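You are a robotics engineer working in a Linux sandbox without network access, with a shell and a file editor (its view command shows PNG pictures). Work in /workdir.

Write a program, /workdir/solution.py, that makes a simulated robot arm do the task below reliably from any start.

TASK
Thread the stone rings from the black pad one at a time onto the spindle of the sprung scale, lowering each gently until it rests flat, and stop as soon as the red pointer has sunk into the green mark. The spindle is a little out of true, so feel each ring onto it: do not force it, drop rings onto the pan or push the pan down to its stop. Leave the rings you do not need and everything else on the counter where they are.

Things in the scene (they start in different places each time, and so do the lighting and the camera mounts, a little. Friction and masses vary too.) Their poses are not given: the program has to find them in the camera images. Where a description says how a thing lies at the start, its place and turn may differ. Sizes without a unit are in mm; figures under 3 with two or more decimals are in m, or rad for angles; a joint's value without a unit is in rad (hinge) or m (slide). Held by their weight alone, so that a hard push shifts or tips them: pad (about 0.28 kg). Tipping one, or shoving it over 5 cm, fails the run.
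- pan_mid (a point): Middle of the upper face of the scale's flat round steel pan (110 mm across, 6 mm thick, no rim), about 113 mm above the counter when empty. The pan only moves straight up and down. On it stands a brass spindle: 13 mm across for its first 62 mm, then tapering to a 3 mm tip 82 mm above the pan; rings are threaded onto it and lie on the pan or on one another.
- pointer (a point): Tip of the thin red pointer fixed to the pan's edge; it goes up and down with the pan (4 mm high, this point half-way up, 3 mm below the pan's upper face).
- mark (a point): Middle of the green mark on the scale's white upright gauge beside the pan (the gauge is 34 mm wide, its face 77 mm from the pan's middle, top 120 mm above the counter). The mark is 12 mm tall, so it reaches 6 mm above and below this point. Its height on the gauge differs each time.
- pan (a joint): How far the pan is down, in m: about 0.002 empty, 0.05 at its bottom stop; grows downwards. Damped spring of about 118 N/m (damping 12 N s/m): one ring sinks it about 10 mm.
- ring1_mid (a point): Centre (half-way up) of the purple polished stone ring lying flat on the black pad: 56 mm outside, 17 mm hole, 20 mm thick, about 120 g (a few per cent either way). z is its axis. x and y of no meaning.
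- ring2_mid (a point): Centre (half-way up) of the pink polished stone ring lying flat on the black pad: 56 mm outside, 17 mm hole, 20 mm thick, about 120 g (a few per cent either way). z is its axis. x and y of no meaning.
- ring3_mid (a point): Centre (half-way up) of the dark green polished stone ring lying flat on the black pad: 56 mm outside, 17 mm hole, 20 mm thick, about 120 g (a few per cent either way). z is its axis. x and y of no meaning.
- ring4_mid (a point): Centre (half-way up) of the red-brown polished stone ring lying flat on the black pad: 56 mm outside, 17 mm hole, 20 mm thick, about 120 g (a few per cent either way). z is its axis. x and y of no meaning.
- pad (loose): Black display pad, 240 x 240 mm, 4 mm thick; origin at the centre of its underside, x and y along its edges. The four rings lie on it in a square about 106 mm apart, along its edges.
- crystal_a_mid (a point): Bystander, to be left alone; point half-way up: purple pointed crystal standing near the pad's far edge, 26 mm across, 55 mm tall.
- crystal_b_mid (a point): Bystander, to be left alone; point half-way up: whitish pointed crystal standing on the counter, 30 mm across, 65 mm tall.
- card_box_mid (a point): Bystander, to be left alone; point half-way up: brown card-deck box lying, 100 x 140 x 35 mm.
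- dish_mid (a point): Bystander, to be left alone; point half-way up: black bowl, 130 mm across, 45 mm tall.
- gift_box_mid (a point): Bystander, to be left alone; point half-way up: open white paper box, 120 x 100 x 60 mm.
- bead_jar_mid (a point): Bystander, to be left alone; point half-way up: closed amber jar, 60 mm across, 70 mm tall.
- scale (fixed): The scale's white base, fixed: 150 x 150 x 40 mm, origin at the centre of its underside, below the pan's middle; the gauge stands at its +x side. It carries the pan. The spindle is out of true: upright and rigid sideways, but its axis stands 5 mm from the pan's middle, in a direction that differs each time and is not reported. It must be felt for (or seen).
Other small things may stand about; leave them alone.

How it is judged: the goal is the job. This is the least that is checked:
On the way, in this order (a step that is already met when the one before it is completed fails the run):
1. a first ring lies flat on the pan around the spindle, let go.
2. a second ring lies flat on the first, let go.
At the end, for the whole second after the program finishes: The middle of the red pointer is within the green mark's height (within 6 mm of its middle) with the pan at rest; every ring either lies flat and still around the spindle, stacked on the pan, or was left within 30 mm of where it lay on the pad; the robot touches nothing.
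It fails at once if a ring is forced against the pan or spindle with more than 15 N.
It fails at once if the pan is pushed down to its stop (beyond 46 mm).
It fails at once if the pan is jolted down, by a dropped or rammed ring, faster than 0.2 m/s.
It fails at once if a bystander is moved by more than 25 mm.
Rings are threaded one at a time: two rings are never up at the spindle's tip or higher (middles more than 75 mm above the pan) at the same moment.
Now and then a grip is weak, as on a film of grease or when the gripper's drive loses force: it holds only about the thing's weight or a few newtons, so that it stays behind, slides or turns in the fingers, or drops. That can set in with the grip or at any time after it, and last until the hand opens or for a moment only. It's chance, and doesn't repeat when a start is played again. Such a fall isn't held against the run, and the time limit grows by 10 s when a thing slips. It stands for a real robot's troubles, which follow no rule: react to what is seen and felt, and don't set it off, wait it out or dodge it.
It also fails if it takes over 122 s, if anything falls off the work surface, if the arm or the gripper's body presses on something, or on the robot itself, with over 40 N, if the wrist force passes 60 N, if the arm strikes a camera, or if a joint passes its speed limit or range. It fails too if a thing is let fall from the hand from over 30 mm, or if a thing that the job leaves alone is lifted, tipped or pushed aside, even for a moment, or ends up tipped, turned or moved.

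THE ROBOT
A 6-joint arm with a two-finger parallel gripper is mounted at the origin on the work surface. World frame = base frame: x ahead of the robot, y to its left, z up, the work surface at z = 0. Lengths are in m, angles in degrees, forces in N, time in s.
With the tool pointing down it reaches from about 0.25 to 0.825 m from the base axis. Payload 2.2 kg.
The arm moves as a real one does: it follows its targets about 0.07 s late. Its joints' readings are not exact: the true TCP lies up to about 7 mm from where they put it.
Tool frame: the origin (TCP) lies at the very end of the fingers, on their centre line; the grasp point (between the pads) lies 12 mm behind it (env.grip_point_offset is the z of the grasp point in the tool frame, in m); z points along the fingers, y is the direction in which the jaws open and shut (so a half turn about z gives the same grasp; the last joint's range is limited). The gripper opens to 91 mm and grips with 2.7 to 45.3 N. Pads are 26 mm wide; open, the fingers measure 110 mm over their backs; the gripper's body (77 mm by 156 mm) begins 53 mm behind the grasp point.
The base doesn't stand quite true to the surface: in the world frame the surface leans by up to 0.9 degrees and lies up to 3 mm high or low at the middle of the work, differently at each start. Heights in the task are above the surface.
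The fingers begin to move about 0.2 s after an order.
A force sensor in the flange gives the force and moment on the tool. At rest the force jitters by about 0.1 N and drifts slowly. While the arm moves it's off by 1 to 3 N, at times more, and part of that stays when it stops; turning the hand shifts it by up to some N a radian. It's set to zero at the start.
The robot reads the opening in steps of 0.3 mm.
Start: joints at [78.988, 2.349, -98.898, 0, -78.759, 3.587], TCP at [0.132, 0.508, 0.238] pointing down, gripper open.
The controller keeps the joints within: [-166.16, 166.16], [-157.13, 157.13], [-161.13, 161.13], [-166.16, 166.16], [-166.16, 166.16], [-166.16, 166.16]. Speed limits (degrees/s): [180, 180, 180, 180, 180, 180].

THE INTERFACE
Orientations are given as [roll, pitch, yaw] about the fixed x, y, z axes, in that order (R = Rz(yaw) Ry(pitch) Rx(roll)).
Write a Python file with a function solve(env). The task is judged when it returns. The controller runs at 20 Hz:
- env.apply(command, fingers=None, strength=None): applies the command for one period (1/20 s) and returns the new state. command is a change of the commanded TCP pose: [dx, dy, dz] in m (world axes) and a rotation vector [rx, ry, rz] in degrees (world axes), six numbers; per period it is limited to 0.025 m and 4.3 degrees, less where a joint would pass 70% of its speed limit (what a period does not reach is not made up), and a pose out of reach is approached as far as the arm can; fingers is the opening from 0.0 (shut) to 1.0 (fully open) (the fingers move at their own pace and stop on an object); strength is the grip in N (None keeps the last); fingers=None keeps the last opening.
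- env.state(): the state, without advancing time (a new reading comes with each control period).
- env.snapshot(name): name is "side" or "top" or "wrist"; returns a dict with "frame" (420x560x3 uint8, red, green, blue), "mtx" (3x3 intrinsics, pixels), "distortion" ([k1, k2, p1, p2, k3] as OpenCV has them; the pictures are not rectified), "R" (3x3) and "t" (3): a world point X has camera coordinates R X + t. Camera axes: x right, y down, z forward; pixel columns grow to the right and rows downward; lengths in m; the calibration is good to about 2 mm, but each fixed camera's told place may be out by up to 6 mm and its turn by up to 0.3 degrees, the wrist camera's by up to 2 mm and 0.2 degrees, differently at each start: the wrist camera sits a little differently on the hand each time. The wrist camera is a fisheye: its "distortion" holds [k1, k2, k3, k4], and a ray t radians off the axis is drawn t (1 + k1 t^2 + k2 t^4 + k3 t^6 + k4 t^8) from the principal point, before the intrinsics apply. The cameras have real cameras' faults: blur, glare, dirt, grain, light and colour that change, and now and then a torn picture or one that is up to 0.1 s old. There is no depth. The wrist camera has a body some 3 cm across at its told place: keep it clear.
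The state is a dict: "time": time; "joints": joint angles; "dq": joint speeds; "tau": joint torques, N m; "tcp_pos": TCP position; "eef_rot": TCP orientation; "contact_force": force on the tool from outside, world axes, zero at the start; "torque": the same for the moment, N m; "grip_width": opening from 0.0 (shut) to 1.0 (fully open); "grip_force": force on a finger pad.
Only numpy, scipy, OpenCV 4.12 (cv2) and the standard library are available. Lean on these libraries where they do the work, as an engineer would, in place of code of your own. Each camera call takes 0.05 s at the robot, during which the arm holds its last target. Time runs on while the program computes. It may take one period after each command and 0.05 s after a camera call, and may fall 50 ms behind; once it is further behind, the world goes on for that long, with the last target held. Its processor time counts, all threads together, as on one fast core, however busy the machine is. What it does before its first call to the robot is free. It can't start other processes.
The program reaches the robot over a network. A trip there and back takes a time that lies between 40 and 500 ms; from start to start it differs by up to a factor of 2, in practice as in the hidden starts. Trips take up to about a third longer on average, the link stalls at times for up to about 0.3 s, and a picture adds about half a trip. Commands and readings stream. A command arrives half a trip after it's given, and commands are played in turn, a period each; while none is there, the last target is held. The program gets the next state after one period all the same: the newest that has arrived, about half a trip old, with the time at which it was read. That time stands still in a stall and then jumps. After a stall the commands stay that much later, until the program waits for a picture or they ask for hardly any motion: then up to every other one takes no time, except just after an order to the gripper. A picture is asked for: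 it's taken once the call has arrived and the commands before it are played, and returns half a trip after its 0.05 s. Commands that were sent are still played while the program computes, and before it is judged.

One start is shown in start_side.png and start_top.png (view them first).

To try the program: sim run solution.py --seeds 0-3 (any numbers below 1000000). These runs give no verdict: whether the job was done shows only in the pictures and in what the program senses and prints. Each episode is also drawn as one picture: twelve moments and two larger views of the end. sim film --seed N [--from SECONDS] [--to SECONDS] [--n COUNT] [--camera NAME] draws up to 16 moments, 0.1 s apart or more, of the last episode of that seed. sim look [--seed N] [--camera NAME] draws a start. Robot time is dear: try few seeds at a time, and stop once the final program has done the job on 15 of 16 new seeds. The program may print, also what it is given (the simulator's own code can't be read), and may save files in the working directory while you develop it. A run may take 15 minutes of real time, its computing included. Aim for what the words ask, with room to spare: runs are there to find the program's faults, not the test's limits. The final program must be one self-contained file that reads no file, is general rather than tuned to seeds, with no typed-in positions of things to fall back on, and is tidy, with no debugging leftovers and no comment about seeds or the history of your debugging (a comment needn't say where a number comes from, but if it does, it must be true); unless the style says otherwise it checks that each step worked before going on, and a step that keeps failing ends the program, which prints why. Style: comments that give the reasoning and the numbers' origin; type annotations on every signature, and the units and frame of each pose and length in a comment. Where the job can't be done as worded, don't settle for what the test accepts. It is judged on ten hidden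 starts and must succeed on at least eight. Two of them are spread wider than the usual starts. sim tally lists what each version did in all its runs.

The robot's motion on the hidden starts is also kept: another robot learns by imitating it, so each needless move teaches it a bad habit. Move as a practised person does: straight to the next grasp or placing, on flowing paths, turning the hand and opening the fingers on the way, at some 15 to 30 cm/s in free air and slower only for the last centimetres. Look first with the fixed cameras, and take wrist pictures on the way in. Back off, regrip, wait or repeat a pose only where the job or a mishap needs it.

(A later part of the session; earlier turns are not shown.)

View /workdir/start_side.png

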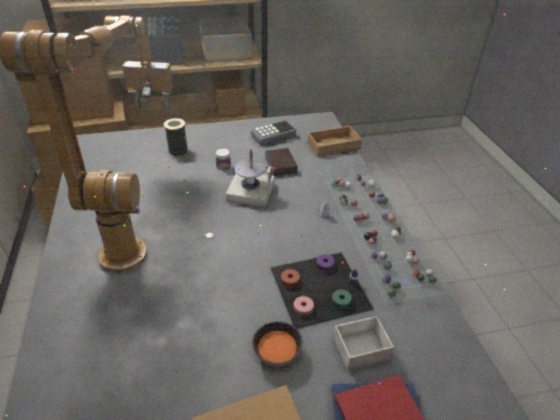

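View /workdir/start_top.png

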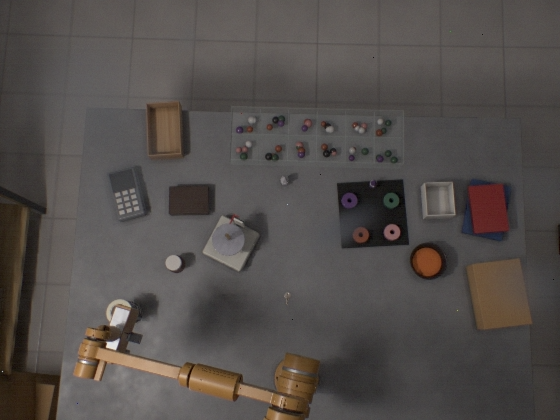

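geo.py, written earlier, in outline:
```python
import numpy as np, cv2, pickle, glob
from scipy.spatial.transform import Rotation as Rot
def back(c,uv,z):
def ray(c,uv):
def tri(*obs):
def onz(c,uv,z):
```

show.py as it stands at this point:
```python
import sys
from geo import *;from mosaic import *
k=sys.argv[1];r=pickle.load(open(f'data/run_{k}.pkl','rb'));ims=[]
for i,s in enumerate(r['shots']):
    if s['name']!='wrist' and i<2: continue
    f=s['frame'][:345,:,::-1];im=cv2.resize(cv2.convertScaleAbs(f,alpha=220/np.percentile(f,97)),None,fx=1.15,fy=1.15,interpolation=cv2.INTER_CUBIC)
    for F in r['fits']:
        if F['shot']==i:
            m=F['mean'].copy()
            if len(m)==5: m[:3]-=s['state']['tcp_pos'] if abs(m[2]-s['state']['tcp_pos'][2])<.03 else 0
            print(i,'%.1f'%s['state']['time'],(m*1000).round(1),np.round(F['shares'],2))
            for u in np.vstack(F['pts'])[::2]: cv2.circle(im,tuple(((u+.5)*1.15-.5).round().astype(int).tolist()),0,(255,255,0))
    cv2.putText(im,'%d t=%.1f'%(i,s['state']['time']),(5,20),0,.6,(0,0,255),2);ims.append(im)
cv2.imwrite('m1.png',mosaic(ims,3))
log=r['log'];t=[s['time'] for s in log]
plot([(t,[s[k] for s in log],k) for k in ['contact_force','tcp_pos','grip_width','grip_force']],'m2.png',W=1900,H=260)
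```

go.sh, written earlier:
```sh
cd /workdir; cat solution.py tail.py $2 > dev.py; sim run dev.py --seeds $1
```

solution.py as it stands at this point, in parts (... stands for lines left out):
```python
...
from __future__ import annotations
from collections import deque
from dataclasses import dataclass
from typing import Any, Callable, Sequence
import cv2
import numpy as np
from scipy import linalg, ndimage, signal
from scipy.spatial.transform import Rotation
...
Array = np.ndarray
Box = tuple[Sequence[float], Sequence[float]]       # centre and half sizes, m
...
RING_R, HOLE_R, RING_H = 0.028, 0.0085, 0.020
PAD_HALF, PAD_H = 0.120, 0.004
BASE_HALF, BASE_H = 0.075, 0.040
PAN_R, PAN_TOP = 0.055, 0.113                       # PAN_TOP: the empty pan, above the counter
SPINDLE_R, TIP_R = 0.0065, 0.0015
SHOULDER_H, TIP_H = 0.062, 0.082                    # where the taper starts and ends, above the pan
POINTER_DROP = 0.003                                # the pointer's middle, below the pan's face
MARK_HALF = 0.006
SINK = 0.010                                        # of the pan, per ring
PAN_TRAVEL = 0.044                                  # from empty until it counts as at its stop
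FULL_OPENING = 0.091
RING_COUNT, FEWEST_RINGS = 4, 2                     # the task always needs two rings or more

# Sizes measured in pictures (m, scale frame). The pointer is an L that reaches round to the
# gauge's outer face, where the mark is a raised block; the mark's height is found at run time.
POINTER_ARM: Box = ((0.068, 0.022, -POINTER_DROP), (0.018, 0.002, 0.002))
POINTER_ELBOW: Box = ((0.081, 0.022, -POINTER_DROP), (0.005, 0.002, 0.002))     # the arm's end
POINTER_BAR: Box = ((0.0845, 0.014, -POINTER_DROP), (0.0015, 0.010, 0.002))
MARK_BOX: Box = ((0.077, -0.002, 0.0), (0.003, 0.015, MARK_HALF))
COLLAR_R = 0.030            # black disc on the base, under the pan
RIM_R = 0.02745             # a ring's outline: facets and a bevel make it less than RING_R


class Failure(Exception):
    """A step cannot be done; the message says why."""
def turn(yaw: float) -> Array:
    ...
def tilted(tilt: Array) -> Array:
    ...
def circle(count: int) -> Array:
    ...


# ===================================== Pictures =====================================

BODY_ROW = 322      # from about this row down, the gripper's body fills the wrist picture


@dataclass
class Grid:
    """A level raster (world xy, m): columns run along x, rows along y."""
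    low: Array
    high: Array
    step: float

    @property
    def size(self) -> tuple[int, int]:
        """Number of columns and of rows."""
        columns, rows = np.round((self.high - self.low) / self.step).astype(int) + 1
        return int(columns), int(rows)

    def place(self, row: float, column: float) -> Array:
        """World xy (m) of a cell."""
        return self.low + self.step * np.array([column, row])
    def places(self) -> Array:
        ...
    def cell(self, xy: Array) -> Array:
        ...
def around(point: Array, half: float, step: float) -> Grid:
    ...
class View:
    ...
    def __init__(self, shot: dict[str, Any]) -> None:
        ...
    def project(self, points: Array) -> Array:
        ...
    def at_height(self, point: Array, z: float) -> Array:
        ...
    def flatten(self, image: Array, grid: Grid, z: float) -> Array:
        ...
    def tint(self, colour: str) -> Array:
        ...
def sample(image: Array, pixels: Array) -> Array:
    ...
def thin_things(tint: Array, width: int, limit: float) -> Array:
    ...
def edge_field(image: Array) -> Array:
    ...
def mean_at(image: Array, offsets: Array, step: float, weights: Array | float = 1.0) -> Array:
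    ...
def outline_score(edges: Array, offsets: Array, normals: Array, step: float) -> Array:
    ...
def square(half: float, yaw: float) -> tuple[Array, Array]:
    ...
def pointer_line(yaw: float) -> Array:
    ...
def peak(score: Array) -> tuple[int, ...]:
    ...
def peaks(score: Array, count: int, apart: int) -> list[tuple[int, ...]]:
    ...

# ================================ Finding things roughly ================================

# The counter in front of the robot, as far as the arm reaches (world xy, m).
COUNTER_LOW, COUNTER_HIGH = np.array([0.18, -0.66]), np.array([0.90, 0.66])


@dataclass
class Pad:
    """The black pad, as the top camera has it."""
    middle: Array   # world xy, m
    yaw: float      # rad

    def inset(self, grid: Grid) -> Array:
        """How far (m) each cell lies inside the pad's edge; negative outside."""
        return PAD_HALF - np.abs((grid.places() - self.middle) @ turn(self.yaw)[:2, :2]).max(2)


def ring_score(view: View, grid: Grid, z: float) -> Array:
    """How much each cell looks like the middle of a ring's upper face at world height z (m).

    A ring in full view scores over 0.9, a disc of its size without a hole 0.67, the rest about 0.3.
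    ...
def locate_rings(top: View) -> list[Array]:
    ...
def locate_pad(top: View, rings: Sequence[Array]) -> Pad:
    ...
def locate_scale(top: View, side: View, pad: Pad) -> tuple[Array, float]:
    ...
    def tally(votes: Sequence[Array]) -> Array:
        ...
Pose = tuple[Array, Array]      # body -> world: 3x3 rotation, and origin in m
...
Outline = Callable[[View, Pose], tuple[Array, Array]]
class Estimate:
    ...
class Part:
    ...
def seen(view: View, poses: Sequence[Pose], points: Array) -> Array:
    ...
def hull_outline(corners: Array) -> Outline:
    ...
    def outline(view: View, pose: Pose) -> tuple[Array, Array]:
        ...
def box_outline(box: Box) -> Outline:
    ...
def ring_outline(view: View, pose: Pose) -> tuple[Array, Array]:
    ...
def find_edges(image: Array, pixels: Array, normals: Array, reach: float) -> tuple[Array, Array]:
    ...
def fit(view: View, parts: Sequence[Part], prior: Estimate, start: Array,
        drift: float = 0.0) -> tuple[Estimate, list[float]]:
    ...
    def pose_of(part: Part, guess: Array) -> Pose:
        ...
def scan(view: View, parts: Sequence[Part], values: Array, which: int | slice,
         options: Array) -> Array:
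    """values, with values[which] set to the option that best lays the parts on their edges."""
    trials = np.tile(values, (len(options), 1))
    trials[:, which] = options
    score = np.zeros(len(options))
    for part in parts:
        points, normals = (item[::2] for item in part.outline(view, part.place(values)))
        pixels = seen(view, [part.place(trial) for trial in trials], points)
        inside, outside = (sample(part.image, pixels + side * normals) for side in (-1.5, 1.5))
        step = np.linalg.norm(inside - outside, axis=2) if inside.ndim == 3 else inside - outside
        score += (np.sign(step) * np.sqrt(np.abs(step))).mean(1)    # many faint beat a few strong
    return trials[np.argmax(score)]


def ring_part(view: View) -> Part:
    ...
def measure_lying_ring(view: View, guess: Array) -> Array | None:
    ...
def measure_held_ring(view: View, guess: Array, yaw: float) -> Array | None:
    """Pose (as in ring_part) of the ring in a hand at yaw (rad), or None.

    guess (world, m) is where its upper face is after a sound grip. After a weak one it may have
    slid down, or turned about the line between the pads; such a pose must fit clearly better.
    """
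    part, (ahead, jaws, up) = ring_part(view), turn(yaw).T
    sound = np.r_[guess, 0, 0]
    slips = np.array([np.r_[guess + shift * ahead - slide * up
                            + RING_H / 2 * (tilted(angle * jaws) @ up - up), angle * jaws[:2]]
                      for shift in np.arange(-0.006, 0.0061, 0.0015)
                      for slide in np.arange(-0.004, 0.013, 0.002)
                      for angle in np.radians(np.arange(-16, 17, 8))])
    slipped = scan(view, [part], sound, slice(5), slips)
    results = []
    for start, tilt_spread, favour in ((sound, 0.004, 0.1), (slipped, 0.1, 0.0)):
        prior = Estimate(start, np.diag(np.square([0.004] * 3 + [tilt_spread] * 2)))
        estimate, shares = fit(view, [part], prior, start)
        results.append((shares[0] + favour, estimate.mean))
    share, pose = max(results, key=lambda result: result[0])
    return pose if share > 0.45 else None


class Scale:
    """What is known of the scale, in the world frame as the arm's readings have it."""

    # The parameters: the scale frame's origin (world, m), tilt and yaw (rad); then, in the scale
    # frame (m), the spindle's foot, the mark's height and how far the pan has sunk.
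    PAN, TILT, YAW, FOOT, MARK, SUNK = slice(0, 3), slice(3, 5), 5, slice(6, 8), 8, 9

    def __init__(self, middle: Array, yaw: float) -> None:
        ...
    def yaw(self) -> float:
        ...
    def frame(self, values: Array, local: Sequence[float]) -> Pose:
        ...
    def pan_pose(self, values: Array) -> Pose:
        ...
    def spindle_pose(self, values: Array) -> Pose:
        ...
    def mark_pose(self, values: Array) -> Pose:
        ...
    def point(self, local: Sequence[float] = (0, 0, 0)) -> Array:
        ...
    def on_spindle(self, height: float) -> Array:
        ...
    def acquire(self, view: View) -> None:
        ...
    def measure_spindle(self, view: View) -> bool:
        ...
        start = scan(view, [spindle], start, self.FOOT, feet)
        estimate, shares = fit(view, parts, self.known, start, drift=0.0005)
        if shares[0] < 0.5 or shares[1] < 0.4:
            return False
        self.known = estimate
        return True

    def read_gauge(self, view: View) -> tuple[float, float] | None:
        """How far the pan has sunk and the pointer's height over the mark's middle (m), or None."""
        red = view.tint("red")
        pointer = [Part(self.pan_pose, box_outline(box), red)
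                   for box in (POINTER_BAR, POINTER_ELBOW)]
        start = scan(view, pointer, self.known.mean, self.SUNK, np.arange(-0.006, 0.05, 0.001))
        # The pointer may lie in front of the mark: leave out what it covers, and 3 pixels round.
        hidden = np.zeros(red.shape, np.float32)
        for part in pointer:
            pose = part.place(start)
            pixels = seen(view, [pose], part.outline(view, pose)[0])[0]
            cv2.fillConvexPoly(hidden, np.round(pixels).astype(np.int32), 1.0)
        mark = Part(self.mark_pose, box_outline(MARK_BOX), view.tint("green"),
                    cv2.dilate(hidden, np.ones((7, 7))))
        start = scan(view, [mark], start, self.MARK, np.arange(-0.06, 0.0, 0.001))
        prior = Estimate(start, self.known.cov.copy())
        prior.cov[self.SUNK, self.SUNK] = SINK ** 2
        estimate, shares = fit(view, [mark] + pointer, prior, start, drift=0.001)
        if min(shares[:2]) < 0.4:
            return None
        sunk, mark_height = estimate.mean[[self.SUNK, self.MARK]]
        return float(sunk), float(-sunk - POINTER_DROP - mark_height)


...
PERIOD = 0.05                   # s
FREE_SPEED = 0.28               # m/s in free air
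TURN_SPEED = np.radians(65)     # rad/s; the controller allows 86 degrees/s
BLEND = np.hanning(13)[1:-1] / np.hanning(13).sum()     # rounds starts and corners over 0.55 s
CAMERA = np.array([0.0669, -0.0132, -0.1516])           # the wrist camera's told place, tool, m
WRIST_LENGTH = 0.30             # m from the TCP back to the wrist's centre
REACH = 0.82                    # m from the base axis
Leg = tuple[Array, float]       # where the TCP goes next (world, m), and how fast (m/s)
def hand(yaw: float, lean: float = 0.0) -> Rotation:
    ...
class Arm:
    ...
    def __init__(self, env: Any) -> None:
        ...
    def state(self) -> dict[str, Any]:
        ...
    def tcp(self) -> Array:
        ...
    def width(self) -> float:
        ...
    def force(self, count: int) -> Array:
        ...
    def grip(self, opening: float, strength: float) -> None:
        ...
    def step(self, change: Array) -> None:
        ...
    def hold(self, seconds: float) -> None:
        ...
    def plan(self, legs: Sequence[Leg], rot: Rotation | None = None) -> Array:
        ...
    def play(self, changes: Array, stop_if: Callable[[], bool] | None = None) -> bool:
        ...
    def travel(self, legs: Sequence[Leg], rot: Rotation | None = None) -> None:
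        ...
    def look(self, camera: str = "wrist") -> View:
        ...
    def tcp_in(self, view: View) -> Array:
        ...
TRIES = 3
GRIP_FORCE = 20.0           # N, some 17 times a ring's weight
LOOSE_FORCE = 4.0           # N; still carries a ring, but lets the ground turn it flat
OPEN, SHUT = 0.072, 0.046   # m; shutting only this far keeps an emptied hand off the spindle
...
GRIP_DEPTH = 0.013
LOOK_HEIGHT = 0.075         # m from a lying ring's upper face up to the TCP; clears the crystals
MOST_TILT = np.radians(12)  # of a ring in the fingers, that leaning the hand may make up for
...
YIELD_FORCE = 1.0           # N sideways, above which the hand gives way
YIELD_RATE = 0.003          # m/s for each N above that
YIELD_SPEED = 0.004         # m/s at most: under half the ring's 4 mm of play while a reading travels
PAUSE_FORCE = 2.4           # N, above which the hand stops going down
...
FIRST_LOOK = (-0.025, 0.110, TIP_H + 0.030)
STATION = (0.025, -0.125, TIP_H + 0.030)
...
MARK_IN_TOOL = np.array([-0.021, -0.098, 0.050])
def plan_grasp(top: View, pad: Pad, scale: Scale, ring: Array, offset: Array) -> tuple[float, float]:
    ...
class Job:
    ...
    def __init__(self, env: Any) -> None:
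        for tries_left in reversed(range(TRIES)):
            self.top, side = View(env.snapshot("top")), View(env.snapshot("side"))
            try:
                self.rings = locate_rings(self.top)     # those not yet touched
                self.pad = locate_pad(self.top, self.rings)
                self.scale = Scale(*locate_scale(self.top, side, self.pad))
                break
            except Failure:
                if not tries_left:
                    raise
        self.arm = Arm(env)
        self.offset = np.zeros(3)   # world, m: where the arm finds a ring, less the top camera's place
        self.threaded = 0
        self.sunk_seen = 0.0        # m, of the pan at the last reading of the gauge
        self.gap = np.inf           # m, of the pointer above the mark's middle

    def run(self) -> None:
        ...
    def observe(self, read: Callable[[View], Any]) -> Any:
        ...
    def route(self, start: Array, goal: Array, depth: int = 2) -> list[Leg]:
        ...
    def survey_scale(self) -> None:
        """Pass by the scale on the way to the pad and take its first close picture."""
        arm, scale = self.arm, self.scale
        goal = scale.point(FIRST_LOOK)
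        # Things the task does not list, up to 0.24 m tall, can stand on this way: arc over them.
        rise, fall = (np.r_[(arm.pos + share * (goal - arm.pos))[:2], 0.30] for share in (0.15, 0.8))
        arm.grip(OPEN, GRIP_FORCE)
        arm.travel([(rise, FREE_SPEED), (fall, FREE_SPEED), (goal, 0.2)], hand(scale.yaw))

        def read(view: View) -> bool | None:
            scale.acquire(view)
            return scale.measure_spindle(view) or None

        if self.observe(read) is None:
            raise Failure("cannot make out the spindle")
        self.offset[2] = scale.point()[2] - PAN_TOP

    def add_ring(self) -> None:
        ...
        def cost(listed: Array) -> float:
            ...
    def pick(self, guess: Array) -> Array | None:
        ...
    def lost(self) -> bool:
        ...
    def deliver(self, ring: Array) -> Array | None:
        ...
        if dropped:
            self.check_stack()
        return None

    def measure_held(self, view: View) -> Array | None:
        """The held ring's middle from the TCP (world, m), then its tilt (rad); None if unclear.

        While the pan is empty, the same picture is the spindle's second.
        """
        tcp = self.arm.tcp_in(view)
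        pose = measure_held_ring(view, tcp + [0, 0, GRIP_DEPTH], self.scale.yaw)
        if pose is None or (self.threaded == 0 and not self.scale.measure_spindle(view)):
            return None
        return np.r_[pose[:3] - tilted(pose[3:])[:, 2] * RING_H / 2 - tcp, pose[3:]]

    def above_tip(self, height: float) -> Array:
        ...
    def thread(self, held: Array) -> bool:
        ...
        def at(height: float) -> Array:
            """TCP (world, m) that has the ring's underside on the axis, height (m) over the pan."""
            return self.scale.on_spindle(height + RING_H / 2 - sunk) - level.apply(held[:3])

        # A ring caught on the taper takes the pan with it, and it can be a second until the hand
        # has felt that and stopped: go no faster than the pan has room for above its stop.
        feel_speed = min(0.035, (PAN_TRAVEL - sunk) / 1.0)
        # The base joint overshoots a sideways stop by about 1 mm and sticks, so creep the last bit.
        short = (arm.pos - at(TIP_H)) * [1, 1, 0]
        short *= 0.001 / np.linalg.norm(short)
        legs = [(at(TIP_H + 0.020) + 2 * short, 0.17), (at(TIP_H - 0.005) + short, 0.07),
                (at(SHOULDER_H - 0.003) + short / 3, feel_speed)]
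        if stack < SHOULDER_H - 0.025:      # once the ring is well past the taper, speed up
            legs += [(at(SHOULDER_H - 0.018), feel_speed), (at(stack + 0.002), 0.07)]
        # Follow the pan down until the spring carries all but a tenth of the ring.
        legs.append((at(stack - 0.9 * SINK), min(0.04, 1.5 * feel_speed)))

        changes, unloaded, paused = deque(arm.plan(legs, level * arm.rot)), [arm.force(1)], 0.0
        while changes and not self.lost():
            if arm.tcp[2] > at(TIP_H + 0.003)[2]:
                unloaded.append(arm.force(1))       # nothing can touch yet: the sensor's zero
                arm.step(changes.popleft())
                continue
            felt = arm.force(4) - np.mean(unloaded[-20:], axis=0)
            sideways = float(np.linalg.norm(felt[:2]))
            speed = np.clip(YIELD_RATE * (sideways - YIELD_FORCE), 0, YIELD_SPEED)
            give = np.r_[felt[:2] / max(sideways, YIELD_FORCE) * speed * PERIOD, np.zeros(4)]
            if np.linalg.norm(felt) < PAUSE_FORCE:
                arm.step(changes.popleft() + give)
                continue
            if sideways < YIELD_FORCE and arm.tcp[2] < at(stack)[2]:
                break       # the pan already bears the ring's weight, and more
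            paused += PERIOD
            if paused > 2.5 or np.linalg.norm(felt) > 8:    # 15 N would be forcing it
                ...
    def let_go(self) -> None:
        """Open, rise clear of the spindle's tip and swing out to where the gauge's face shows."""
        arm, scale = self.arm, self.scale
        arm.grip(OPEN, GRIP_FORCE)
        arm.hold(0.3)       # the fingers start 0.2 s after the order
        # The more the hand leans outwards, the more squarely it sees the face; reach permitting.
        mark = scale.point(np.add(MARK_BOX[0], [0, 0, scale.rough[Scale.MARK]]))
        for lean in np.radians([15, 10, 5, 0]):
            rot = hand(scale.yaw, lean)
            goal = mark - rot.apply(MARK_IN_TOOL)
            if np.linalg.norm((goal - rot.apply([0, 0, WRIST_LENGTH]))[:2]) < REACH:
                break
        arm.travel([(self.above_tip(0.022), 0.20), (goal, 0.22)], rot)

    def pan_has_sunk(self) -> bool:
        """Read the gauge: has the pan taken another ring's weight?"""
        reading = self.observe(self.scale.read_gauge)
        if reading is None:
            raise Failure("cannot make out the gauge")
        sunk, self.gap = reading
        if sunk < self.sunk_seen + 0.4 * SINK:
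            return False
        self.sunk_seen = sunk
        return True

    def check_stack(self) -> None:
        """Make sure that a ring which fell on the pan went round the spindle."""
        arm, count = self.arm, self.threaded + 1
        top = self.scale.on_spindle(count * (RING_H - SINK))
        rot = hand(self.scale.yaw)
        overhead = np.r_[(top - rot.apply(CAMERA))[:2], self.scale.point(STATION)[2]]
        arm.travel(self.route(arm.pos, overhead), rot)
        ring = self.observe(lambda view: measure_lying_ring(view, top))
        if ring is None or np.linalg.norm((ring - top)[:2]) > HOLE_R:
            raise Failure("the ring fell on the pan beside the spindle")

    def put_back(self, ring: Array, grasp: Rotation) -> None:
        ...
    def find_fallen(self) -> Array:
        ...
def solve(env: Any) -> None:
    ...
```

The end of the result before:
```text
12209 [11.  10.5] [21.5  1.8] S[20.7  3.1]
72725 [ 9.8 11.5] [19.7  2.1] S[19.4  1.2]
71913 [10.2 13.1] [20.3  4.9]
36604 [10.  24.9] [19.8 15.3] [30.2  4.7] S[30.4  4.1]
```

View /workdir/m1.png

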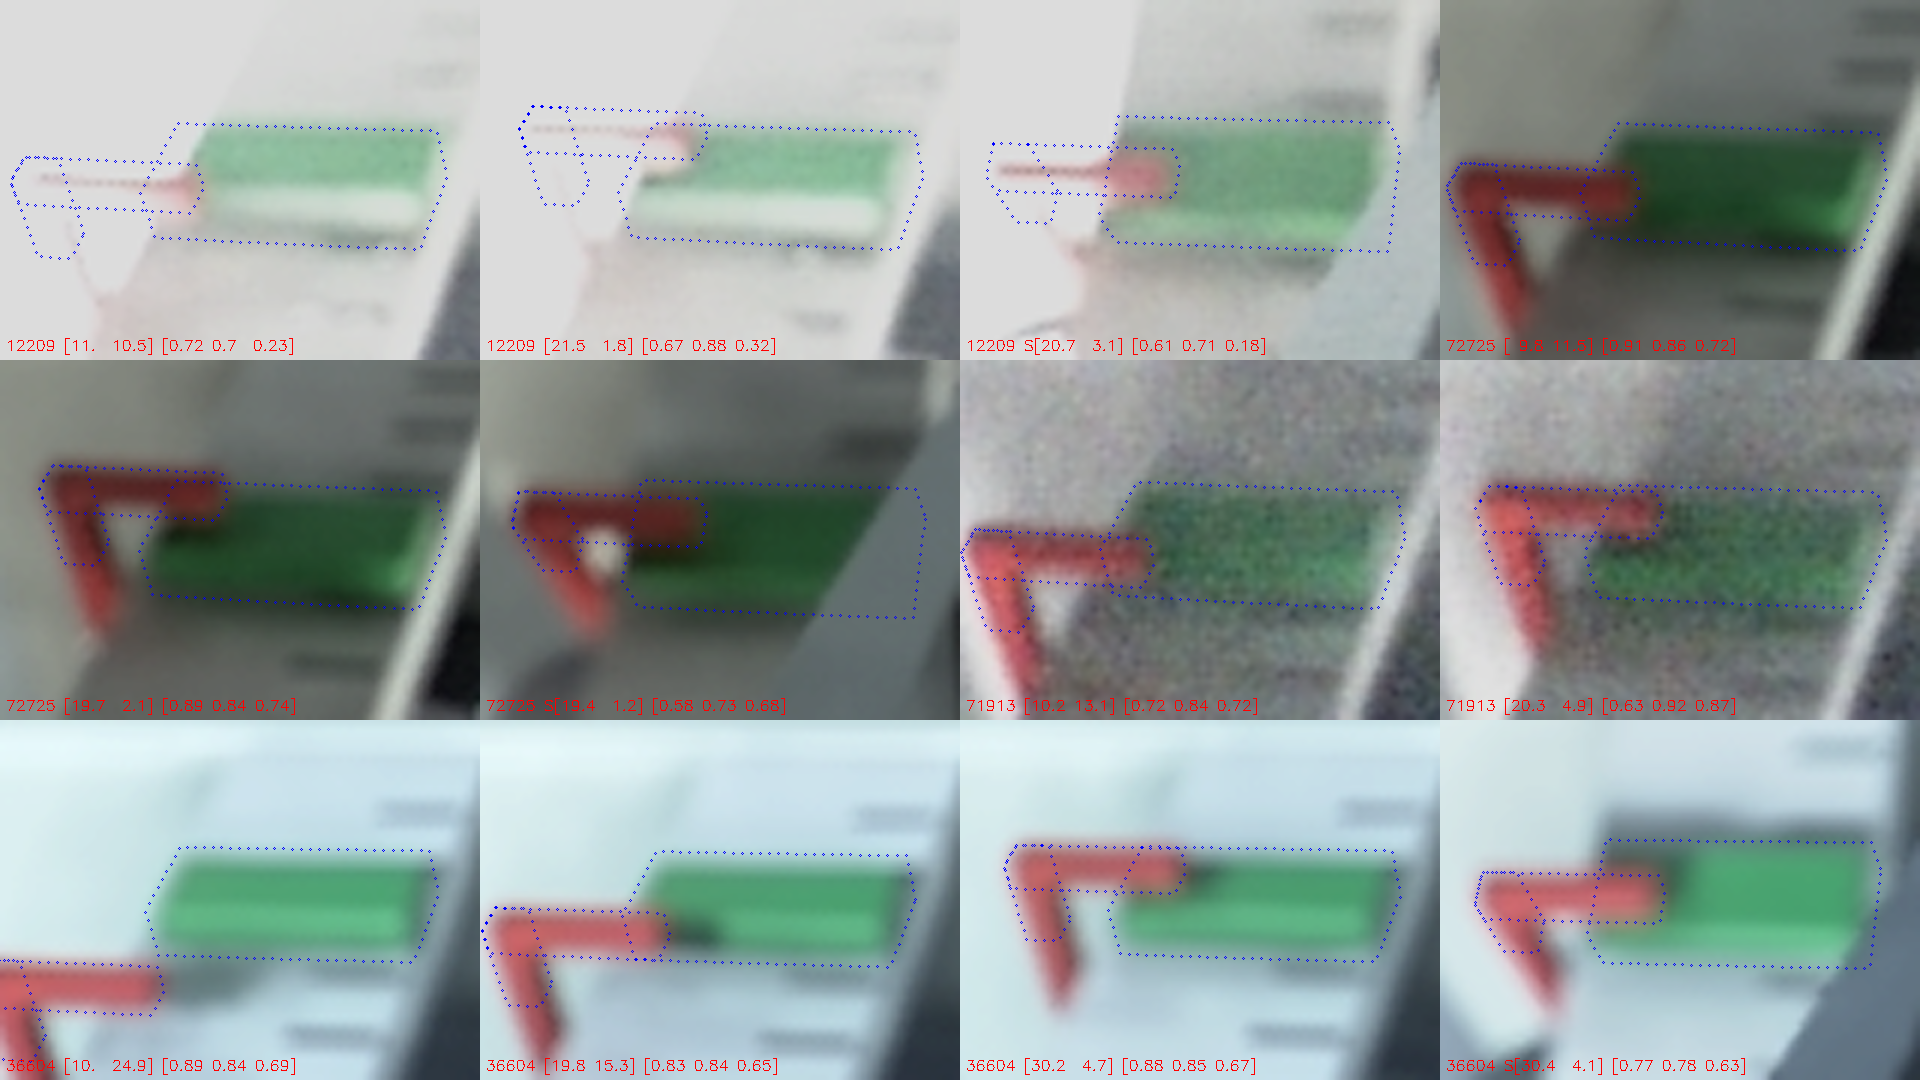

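```bash
cd /workdir; cat > regauge2.py <<'E'
import sys
import solution as S
from solution import *
from geo import *
_fit=S.fit;last={}
def fit2(view,parts,prior,start,drift=0.):
    e,sh=_fit(view,parts,prior,start,drift);last.update(e=e,sh=sh,parts=parts);return e,sh
S.fit=fit2
for f in (sorted(glob.glob('data/run_*')) if len(sys.argv)<2 else [f'data/run_{k}.pkl' for k in sys.argv[1:]]):
    r=pickle.load(open(f,'rb'));sc=Scale(np.zeros(2),0);sh=r['shots']
    F=[x for x in r['fits'] if len(x['mean'])==10 and x['sd'][9]<1e-4]
    if len(F)<2: continue
    sc.known=Estimate(F[0]['mean'].copy(),np.diag(np.square([.01,.01,.01,.007,.007,.1,.004,.004,.02,1e-5])))
    assert sc.measure_spindle(View(sh[F[0]['shot']])) and sc.measure_spindle(View(sh[F[-1]['shot']]))
    print(f[9:14])
    for i,s in enumerate(sh):
        if i<F[-1]['shot'] or s['name']!='wrist' or s.get('tag')=='over': continue
        v=View(s);e=(v.eye-sc.point())@turn(sc.yaw)
        if not(e[0]>.07 and abs(e[1])<.15 and (e[2]>.24 or e[0]>.15) and s['state']['tcp_pos'][2]>.11): continue
        g=sc.read_gauge(v);m=last['e'].mean;n=round(m[9]/.01);gap=-m[9]-.003-m[8]
        print('   %s tan %.2f n=%d sunk-10n %5.1f gap0 %5.1f %s %s'%('B' if e[0]<.11 else 'G',(e[0]-.077)/(e[2]+.028),n,m[9]*1e3-10*n,gap*1e3+10*n,np.round(last['sh'],2),'' if g else 'REJ'))
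E
python3 regauge2.py
```

```text
12209
   B tan 0.05 n=0 sunk-10n   1.2 gap0  24.8 [0.82 0.74 0.88] 
   G tan 0.79 n=1 sunk-10n   0.7 gap0  20.3 [0.73 0.68 0.31] 
   B tan 0.05 n=1 sunk-10n   2.8 gap0  26.2 [0.93 0.54 0.8 ] 
   G tan 0.79 n=2 sunk-10n   1.9 gap0  21.6 [0.63 0.9  0.32] 
   G tan 1.82 n=2 sunk-10n   1.2 gap0  23.0 [0.64 0.69 0.18] 
19417
   B tan 0.04 n=0 sunk-10n   1.6 gap0  33.6 [0.93 0.84 0.73] 
   G tan 0.44 n=1 sunk-10n   0.8 gap0  32.5 [0.73 0.85 0.74] 
   G tan 0.72 n=1 sunk-10n  -1.8 gap0  32.1 [0.77 0.87 0.77] 
   B tan 0.05 n=1 sunk-10n   1.0 gap0  44.0 [0.8  0.89 0.76] 
   G tan 0.43 n=2 sunk-10n   2.0 gap0  32.1 [0.83 0.87 0.7 ] 
   B tan 0.05 n=2 sunk-10n   2.4 gap0  32.0 [0.82 0.53 0.71] 
   G tan 0.43 n=3 sunk-10n   1.0 gap0  31.8 [0.72 0.77 0.69] 
36604
   B tan 0.05 n=0 sunk-10n   0.4 gap0  35.6 [0.93 0.84 0.73] 
   G tan 0.79 n=1 sunk-10n  -0.2 gap0  34.8 [0.92 0.82 0.72] 
   B tan 0.04 n=1 sunk-10n   0.3 gap0  36.1 [0.93 0.86 0.8 ] 
   G tan 0.79 n=2 sunk-10n  -0.5 gap0  35.2 [0.83 0.84 0.71] 
   B tan 0.04 n=2 sunk-10n  -0.6 gap0  36.2 [0.9  0.83 0.79] 
   G tan 0.79 n=3 sunk-10n  -0.2 gap0  34.7 [0.83 0.87 0.63] 
   G tan 1.82 n=3 sunk-10n   0.5 gap0  34.0 [0.74 0.78 0.67] 
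41380
   B tan 0.05 n=0 sunk-10n   1.4 gap0  32.3 [0.82 0.84 0.73] 
   G tan 0.43 n=1 sunk-10n  -0.6 gap0  31.3 [0.77 0.91 0.81] 
   G tan 0.72 n=1 sunk-10n  -0.6 gap0  30.5 [0.76 0.69 0.67] 
   B tan 0.04 n=1 sunk-10n   2.3 gap0  31.4 [0.91 0.81 0.8 ] 
   G tan 0.43 n=2 sunk-10n  -0.8 gap0  31.8 [0.82 0.87 0.73] 
   B tan 0.05 n=2 sunk-10n   2.0 gap0  33.5 [0.91 0.81 0.71] 
   G tan 0.43 n=3 sunk-10n   0.6 gap0  31.4 [0.81 0.89 0.69] 
64854
   B tan 0.04 n=0 sunk-10n  -0.1 gap0  28.4 [0.81 0.87 0.73] 
   G tan 0.43 n=1 sunk-10n  -0.6 gap0  27.9 [0.83 0.83 0.71] 
   G tan 0.71 n=1 sunk-10n  -2.2 gap0  26.8 [0.8  0.94 0.77] 
   B tan 0.04 n=1 sunk-10n  -0.1 gap0  30.4 [0.84 0.89 0.76] 
   G tan 0.43 n=2 sunk-10n  -0.1 gap0  27.2 [0.86 0.87 0.7 ] 
   B tan 0.04 n=2 sunk-10n   0.1 gap0  28.2 [0.83 0.81 0.75] 
   G tan 0.43 n=3 sunk-10n  -0.0 gap0  27.5 [0.81 0.8  0.69] 
71913
   B tan 0.05 n=0 sunk-10n   1.7 gap0  23.7 [0.76 0.82 0.77] 
   G tan 0.79 n=1 sunk-10n   0.4 gap0  23.0 [0.71 0.82 0.72] 
   B tan 0.05 n=1 sunk-10n   1.5 gap0  23.8 [0.82 0.76 0.8 ] 
   G tan 0.79 n=2 sunk-10n   0.2 gap0  25.0 [0.69 0.88 0.87] 
72725
   B tan 0.05 n=0 sunk-10n   0.8 gap0  23.1 [0.98 0.89 0.77] 
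   G tan 0.79 n=1 sunk-10n  -0.3 gap0  21.5 [0.91 0.8  0.69] 
   B tan 0.05 n=1 sunk-10n   1.0 gap0  24.0 [1.   0.84 0.76] 
   G tan 0.79 n=2 sunk-10n  -0.2 gap0  22.1 [0.9  0.82 0.71] 
   G tan 1.82 n=2 sunk-10n  -0.3 gap0  21.2 [0.57 0.71 0.64]
```

```bash
cd /workdir; cat > ed.py <<'E'
s=open('/workdir/solution.py').read()
def rep(a,b):
    global s
    assert s.count(a)==1,(a,s.count(a)); s=s.replace(a,b)
def between(a,b,new):
    global s
    i=s.index(a);j=s.index(b,i);s=s[:i]+new+s[j:]
def save(): open('/workdir/solution.py','w').write(s)
E
python3 - <<'E'
from ed import *
rep("((0.077, -0.002, 0.0), (0.003, 0.015, MARK_HALF))","((0.0776, -0.0026, 0.0), (0.0027, 0.015, MARK_HALF))")
rep('''class Scale:
''','''@dataclass
class Reading:
    """One picture's reading of the gauge (m)."""
    sunk: float     # of the pan, below its empty height
    gap: float      # of the pointer's middle, above the mark's middle
    error: float    # standard error of gap


class Scale:
''')
rep('''-> tuple[float, float] | None:
        """How far the pan has sunk and the pointer's height over the mark's middle (m), or None."""''','''-> Reading | None:
        """Read the gauge from a wrist picture; None if the pointer or the mark is unclear."""''')
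rep('''        return float(sunk), float(-sunk - POINTER_DROP - mark_height)''','''        # Seen from the side, only the short ends of the parts tell their height, and where glare
        # washes out some of the pointer, what is left of it is off-centre.
        from_side = ((view.eye - self.point()) @ turn(self.yaw))[0] < MARK_BOX[0][0] + 0.05
        error = 0.002 if min(shares) < 0.5 else 0.001 if from_side else 0.0006
        return Reading(float(sunk), float(-sunk - POINTER_DROP - mark_height), error)''')
rep('''        self.sunk_seen = 0.0        # m, of the pan at the last reading of the gauge
        self.gap = np.inf           # m, of the pointer above the mark's middle
''','''        self.readings: list[tuple[int, Reading]] = []   # each with the number of rings it was for

    @property
    def gap(self) -> float:
        """Height (m) of the pointer above the mark's middle, from all readings so far.

        Each is carried forward by the rings added since, which differ by a few per cent in weight.
        """
        since = np.array([self.threaded - count for count, _ in self.readings])
        gaps = np.array([reading.gap for _, reading in self.readings]) - since * SINK
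        errors = np.hypot([reading.error for _, reading in self.readings], 0.04 * SINK * since)
        # A shadow across the mark can spoil one reading: drop those far from the most typical.
        typical = gaps[np.argmin(np.abs(gaps[:, None] - gaps) @ (1 / errors))]
        return float(np.average(gaps, weights=(np.abs(gaps - typical) < 0.004) / errors ** 2))
''')
rep('''        While the pan is empty, the same picture is the spindle's second.
''','''        The same picture shows the gauge from the side and, while the pan is empty, the spindle.
''')
rep('''        return np.r_[pose[:3] - tilted(pose[3:])''','''        reading = self.scale.read_gauge(view)
        if reading is not None:
            self.readings.append((self.threaded, reading))
        return np.r_[pose[:3] - tilted(pose[3:])''')
between('''        reading = self.observe(self.scale.read_gauge)''','    def check_stack','''        arm, scale = self.arm, self.scale
        reading = self.observe(scale.read_gauge)
        if reading is None:     # glare depends on the direction, so try from the side
            arm.travel(self.route(arm.pos, scale.point(STATION)), hand(scale.yaw))
            reading = self.observe(scale.read_gauge)
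        if reading is None:
            raise Failure("cannot make out the gauge")
        if reading.sunk < (self.threaded + 0.5) * SINK:
            return False
        self.readings.append((self.threaded + 1, reading))
        return True

''')
save()
E
python3 regauge2.py | cut -c1-52 | paste -sd' ' | sed 's/  */ /g; s/sunk-10n/s/g; s/ \([0-9]\{5\}\)/\n\1/g'
cat > mishap.py <<'E'

# development only: injected mishaps, chosen by the plan file
_plan=eval(open('plan.txt').read()); _done=set()
_mh=Job.measure_held; _step=Arm.step; _init=Job.__init__; _J=[]
def _init2(self,env): _init(self,env); _J.append(self)
Job.__init__=_init2
def _mh2(self,view):
    h=_mh(self,view); p=_plan.get(self.threaded)
    if h is not None: print('  held',(h*1e3).round(1),'t=%.1f'%self.arm.state['time'])
    if h is not None and p and p[0]=='off' and (self.threaded not in _done):
        _done.add(self.threaded); h[:3]+=np.array(p[1])/1e3; print('  injected',p)
    return h
Job.measure_held=_mh2
def _step2(self,change):
    j=_J[0] if _J else None
    if j:
        p=_plan.get(j.threaded)
        if p and p[0]=='drop' and j.threaded not in _done and self.state['grip_force']>15:
            d=np.linalg.norm((self.pos-j.scale.on_spindle(0))[:2])
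            if d<p[1] and p[2]<self.pos[2]<p[3]:
                _done.add(j.threaded); self.grip(.060,20); self._re=7; print('  injected',p,'t=%.1f'%self.state['time'])
        if getattr(self,'_re',0):
            self._re-=1
            if self._re==0 and self.order[0] is None: self.grip(SHUT,20)
    _step(self,change)
Job.__init__=_init2; Arm.step=_step2
_pick=Job.pick
def _pick2(self,guess):
    p=_plan.get(self.threaded)
    if p and p[0]=='turn' and self.threaded not in _done:
        _done.add(self.threaded); global hand, GRIP_DEPTH
        h0,g0=hand,GRIP_DEPTH; hand=lambda y,l=0.:h0(y,np.radians(p[1])); GRIP_DEPTH=p[2]
        r=_pick(self,guess); hand,GRIP_DEPTH=h0,g0; print('  injected',p); return r
    return _pick(self,guess)
Job.pick=_pick2
E
echo "{0:('off',(4,0,0)),1:('off',(-3,3,0)),2:('off',(0,-4,0))}" > plan.txt; sh go.sh 3 mishap.py; python3 show.py 64854 >/dev/null
```

View /workdir/m2.png

```text
12209 B tan 0.05 n=0 s 0.9 gap0 22.9 [0.88 0. G tan 0.79 n=1 s 0.6 gap0 19.7 [0.7 0. B tan 0.05 n=1 s 2.1 gap0 22.5 [0.91 0. G tan 0.79 n=2 s 1.8 gap0 20.9 [0.66 0. G tan 1.82 n=2 s 1.0 gap0 22.7 [0.68 0.
19417 B tan 0.04 n=0 s 1.0 gap0 31.3 [0.97 0. G tan 0.44 n=1 s 0.9 gap0 30.7 [0.76 0. G tan 0.72 n=1 s -0.6 gap0 31.3 [0.8 0. B tan 0.05 n=1 s 1.2 gap0 31.3 [0.81 0. G tan 0.43 n=2 s 1.7 gap0 30.9 [0.81 0. B tan 0.05 n=2 s 2.0 gap0 31.0 [0.82 0. G tan 0.43 n=3 s 1.0 gap0 30.3 [0.78 0.
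36604 B tan 0.05 n=0 s -0.5 gap0 33.0 [0.93 0. G tan 0.79 n=1 s -0.2 gap0 34.0 [0.86 0. B tan 0.04 n=1 s -0.8 gap0 34.5 [0.89 0. G tan 0.79 n=2 s -0.6 gap0 34.4 [0.86 0. B tan 0.04 n=2 s -1.5 gap0 34.5 [0.9 0. G tan 0.79 n=3 s 0.1 gap0 33.9 [0.82 0. G tan 1.82 n=3 s 0.6 gap0 33.7 [0.7 0.
41380 B tan 0.05 n=0 s 0.7 gap0 30.5 [0.88 0. G tan 0.43 n=1 s -0.4 gap0 29.8 [0.71 0. G tan 0.72 n=1 s 0.1 gap0 29.7 [0.69 0. B tan 0.04 n=1 s 1.5 gap0 29.5 [0.93 0. G tan 0.43 n=2 s -0.7 gap0 30.4 [0.78 0. B tan 0.05 n=2 s 1.3 gap0 30.3 [0.89 0. G tan 0.43 n=3 s 0.4 gap0 29.8 [0.78 0.
64854 B tan 0.04 n=0 s 0.5 gap0 16.5 [0.82 0. G tan 0.43 n=1 s -0.8 gap0 26.6 [0.78 0. G tan 0.71 n=1 s -1.3 gap0 26.6 [0.86 0. B tan 0.04 n=1 s 0.2 gap0 17.7 [0.81 0. G tan 0.43 n=2 s -0.6 gap0 26.1 [0.75 0. B tan 0.04 n=2 s -1.0 gap0 26.6 [0.83 0. G tan 0.43 n=3 s -0.6 gap0 26.4 [0.75 0.
71913 B tan 0.05 n=0 s 0.9 gap0 20.9 [0.78 0. G tan 0.79 n=1 s 0.8 gap0 22.1 [0.76 0. B tan 0.05 n=1 s 1.0 gap0 20.9 [0.8 0. G tan 0.79 n=2 s 0.4 gap0 24.1 [0.54 0.
72725 B tan 0.05 n=0 s 0.1 gap0 20.9 [0.96 0. G tan 0.79 n=1 s 0.1 gap0 20.7 [0.91 0. B tan 0.05 n=1 s 0.1 gap0 21.1 [0.96 0. G tan 0.79 n=2 s -0.1 gap0 21.3 [0.81 0. G tan 1.82 n=2 s -0.3 gap0 20.9 [0.58 0.
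seed 3: ran (57.57 s, 0.97 s of it while the program computed)
  peaks (forces smoothed over 0.04 s; joint_speed as a share of its limit): {'wrist_N': 10.06, 'joint_speed': 0.26}
  printed:
      held [  0.5  -0.9   2.5 -10.3  23.7] t=12.9
      injected ('off', (4, 0, 0))
    the ring caught on the spindle
      held [ 0.9 -1.   2.6 -1.   1.6] t=19.2
    ring 1 is on: the pointer is +16.6 mm from the mark's middle
      held [ 0.8 -1.2  5.  -0.6  0.6] t=33.5
      injected ('off', (-3, 3, 0))
    ring 2 is on: the pointer is +5.6 mm from the mark's middle
      held [ 0.1 -1.3  4.5 -1.2  1.3] t=49.2
      injected ('off', (0, -4, 0))
    ring 3 is on: the pointer is -4.3 mm from the mark's middle
    rec 64854
seed 3 drawn, picture: /workdir/pics/film_33_3.png
1 run
```

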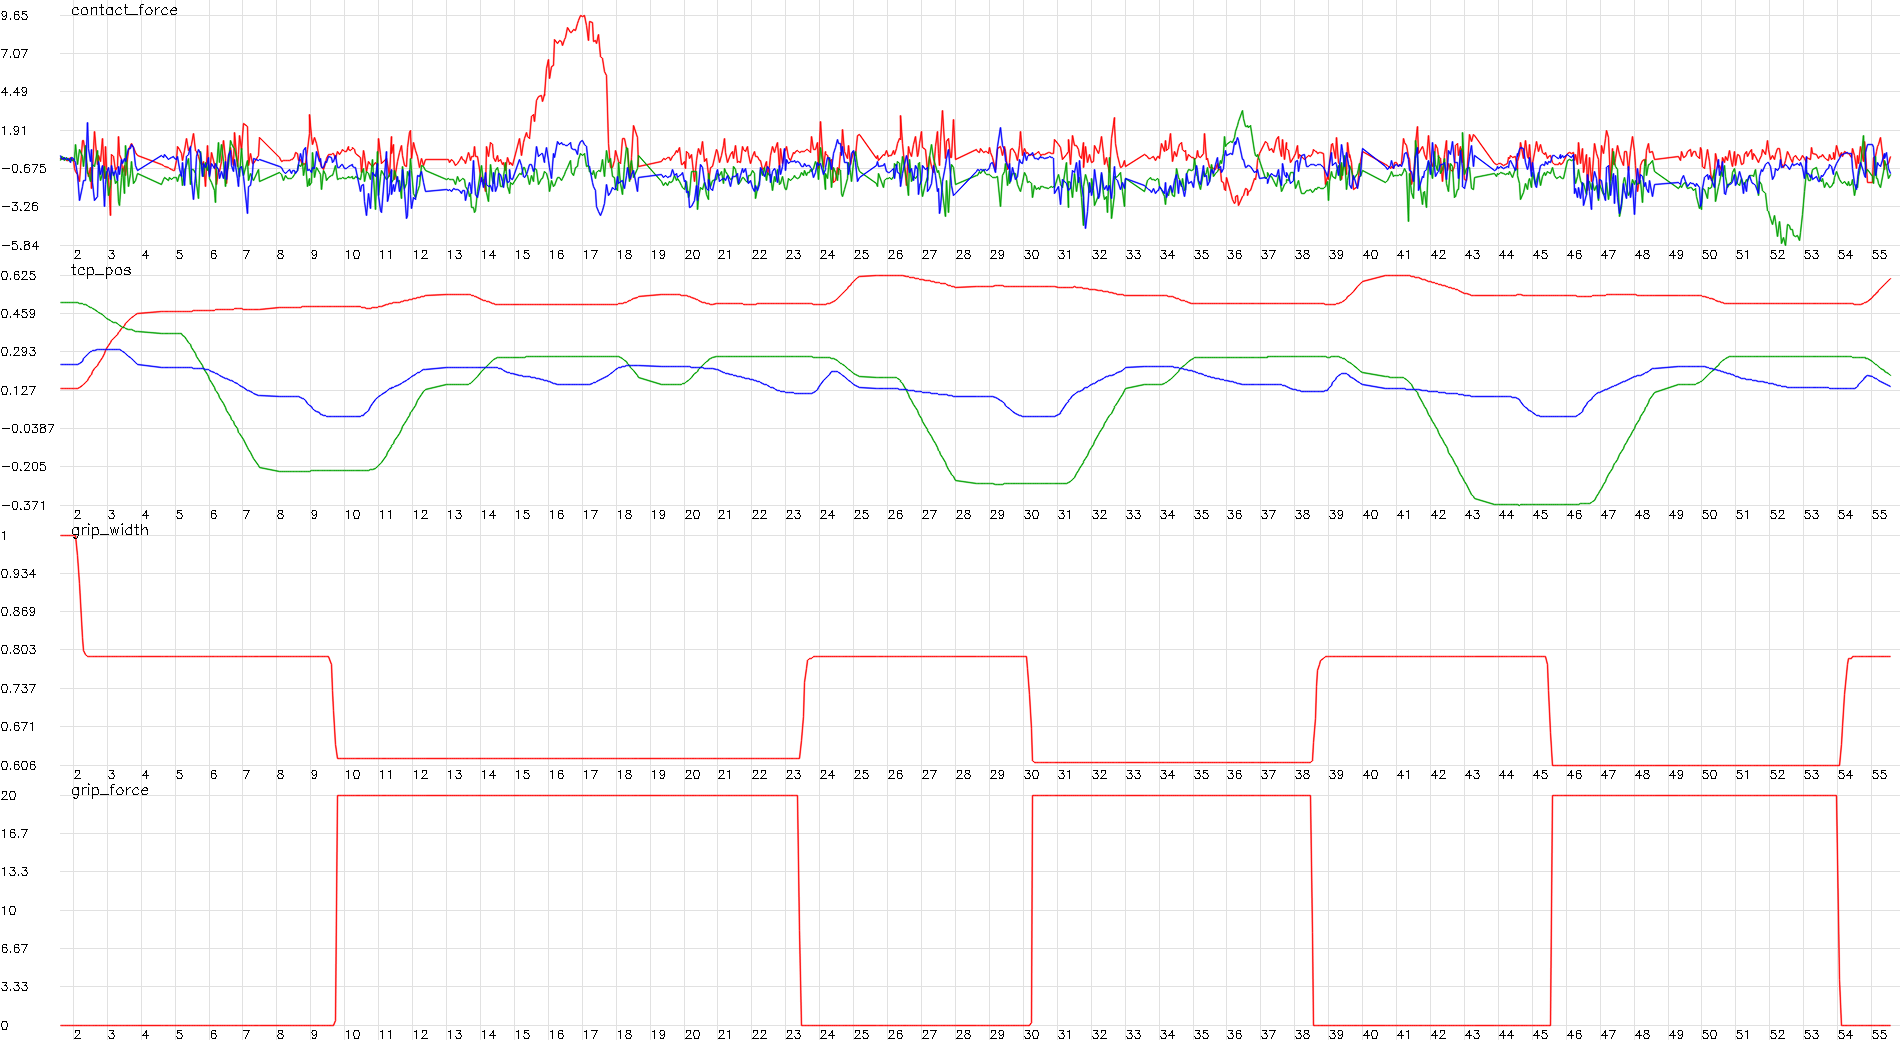

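```bash
cd /workdir; python3 - <<'E'
from ed import *
rep('''        score += (np.sign(step) * np.sqrt(np.abs(step))).mean(1)    # many faint beat a few strong
''','''        # An edge counts by how far the options move it, and many faint ones beat a few strong.
        score += np.average(np.sign(step) * np.sqrt(np.abs(step)), axis=1,
                            weights=(pixels * normals).sum(2).var(0) + 1e-9)
''')
between('''    slipped = scan(view, [part], sound''','@dataclass\nclass Reading','''    square_on = np.diag(np.square([0.004] * 3 + [0.004] * 2))       # m, rad
    free_to_turn = square_on + linalg.block_diag(np.zeros((3, 3)), np.outer(jaws, jaws)[:2, :2] / 100)
    best, (share,) = fit(view, [part], Estimate(sound, square_on), sound)
    start = scan(view, [part], sound, slice(5), slips)
    other, (other_share,) = fit(view, [part], Estimate(start, free_to_turn), start)
    apart = np.abs(other.mean - best.mean) > [0.002] * 3 + [0.05] * 2
    if apart.any() and other_share > share + 0.05:
        best, share = other, other_share
    return best.mean if share > 0.35 else None


''')
rep("np.linalg.norm(felt) > 8:  ","np.linalg.norm(felt) > 12: ")
save()
E
python3 regauge2.py | cut -c1-52 | paste -sd' ' | sed 's/  */ /g; s/sunk-10n/s/g; s/ \([0-9]\{5\}\)/\n\1/g; s/\[[^BG\n]*//g'
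echo "{0:('drop',.25,.12,.3),1:('turn',9,.008),2:('drop',.01,.14,.18)}" > plan.txt; sh go.sh 1 mishap.py;echo "{0:('turn',-20,.011),1:('drop',.13,.2,.3),2:('drop',1,.03,.06)}" > plan.txt; sh go.sh 2 mishap.py
```

```text
12209 B tan 0.05 n=0 s 0.9 gap0 22.9 G tan 0.79 n=1 s 0.6 gap0 19.7 B tan 0.05 n=1 s 2.0 gap0 22.7 G tan 0.79 n=2 s 1.7 gap0 20.8 G tan 1.82 n=2 s 1.0 gap0 22.7 
19417 B tan 0.04 n=0 s 1.0 gap0 31.2 G tan 0.44 n=1 s 0.9 gap0 30.7 G tan 0.72 n=1 s -0.6 gap0 31.3 B tan 0.05 n=1 s 0.3 gap0 40.6 G tan 0.43 n=2 s 1.7 gap0 30.9 B tan 0.05 n=2 s 2.1 gap0 31.1 G tan 0.43 n=3 s 1.0 gap0 30.4 
36604 B tan 0.05 n=0 s -0.4 gap0 33.4 G tan 0.79 n=1 s -0.1 gap0 34.0 B tan 0.04 n=1 s -0.7 gap0 34.3 G tan 0.79 n=2 s -0.6 gap0 34.4 B tan 0.04 n=2 s -1.5 gap0 34.5 G tan 0.79 n=3 s 0.1 gap0 33.9 G tan 1.82 n=3 s 0.6 gap0 33.7 
41380 B tan 0.05 n=0 s 0.8 gap0 30.4 G tan 0.43 n=1 s -0.4 gap0 29.8 G tan 0.72 n=1 s 0.1 gap0 29.7 B tan 0.04 n=1 s 1.5 gap0 29.7 G tan 0.43 n=2 s -0.7 gap0 30.3 B tan 0.05 n=2 s 1.3 gap0 30.5 G tan 0.43 n=3 s 0.5 gap0 30.0 
64854 B tan 0.04 n=0 s 0.1 gap0 20.0 G tan 0.79 n=1 s -0.4 gap0 26.5 B tan 0.04 n=1 s -0.6 gap0 24.3 G tan 0.78 n=2 s -0.1 gap0 26.0 B tan 0.04 n=2 s -0.8 gap0 25.7 G tan 0.78 n=3 s 0.2 gap0 25.9 
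71913 B tan 0.05 n=0 s 1.0 gap0 20.8 G tan 0.79 n=1 s 0.8 gap0 22.1 B tan 0.05 n=1 s 1.1 gap0 20.8 G tan 0.79 n=2 s 0.4 gap0 24.1 
72725 B tan 0.05 n=0 s 0.1 gap0 20.9 G tan 0.79 n=1 s 0.1 gap0 20.7 B tan 0.05 n=1 s 0.0 gap0 21.1 G tan 0.79 n=2 s -0.1 gap0 21.3 G tan 1.82 n=2 s -0.3 gap0 20.9 
seed 1: ran (52.54 s, 1.09 s of it while the program computed)
  peaks (forces smoothed over 0.04 s; joint_speed as a share of its limit): {'wrist_N': 2.38, 'joint_speed': 0.37}
  printed:
      injected ('drop', 0.25, 0.12, 0.3) t=10.2
      held [-1.4 -0.9 -0.2 -0.4  0.5] t=11.5
    the ring slipped
      held [ 1.8  0.6  7.2 -2.   1.6] t=18.1
    ring 1 is on: the pointer is +20.5 mm from the mark's middle
      injected ('turn', 9, 0.008)
      held [ 7.000e-01  1.000e-01 -1.300e+00  1.770e+01 -1.239e+02] t=31.4
    ring 2 is on: the pointer is +9.7 mm from the mark's middle
      held [ 1.4  0.5  6.  -2.   1.4] t=44.5
      injected ('drop', 0.01, 0.14, 0.18) t=46.0
    the ring slipped at the spindle
    ring 3 is on: the pointer is -0.7 mm from the mark's middle
    rec 41380
seed 1 drawn, picture: /workdir/pics/film_34_1.png
1 run
seed 2: ran (35.68 s, 0.9 s of it while the program computed)
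  peaks (forces smoothed over 0.04 s; joint_speed as a share of its limit): {'wrist_N': 2.17, 'joint_speed': 0.38}
  printed:
      injected ('turn', -20, 0.011)
    the ring slipped
      held [-1.1 -1.2  3.9  0.7  3.9] t=14.8
    ring 1 is on: the pointer is +22.1 mm from the mark's middle
      injected ('drop', 0.13, 0.2, 0.3) t=26.4
      held [-0.000e+00  2.000e-01  6.400e+00  1.059e+02  2.489e+02] t=27.3
    the ring does not sit square in the fingers
    the ring slipped
    stopped: there is no room for the hand round the ring
    rec 19417
seed 2 drawn, picture: /workdir/pics/film_35_2.png
1 run
```

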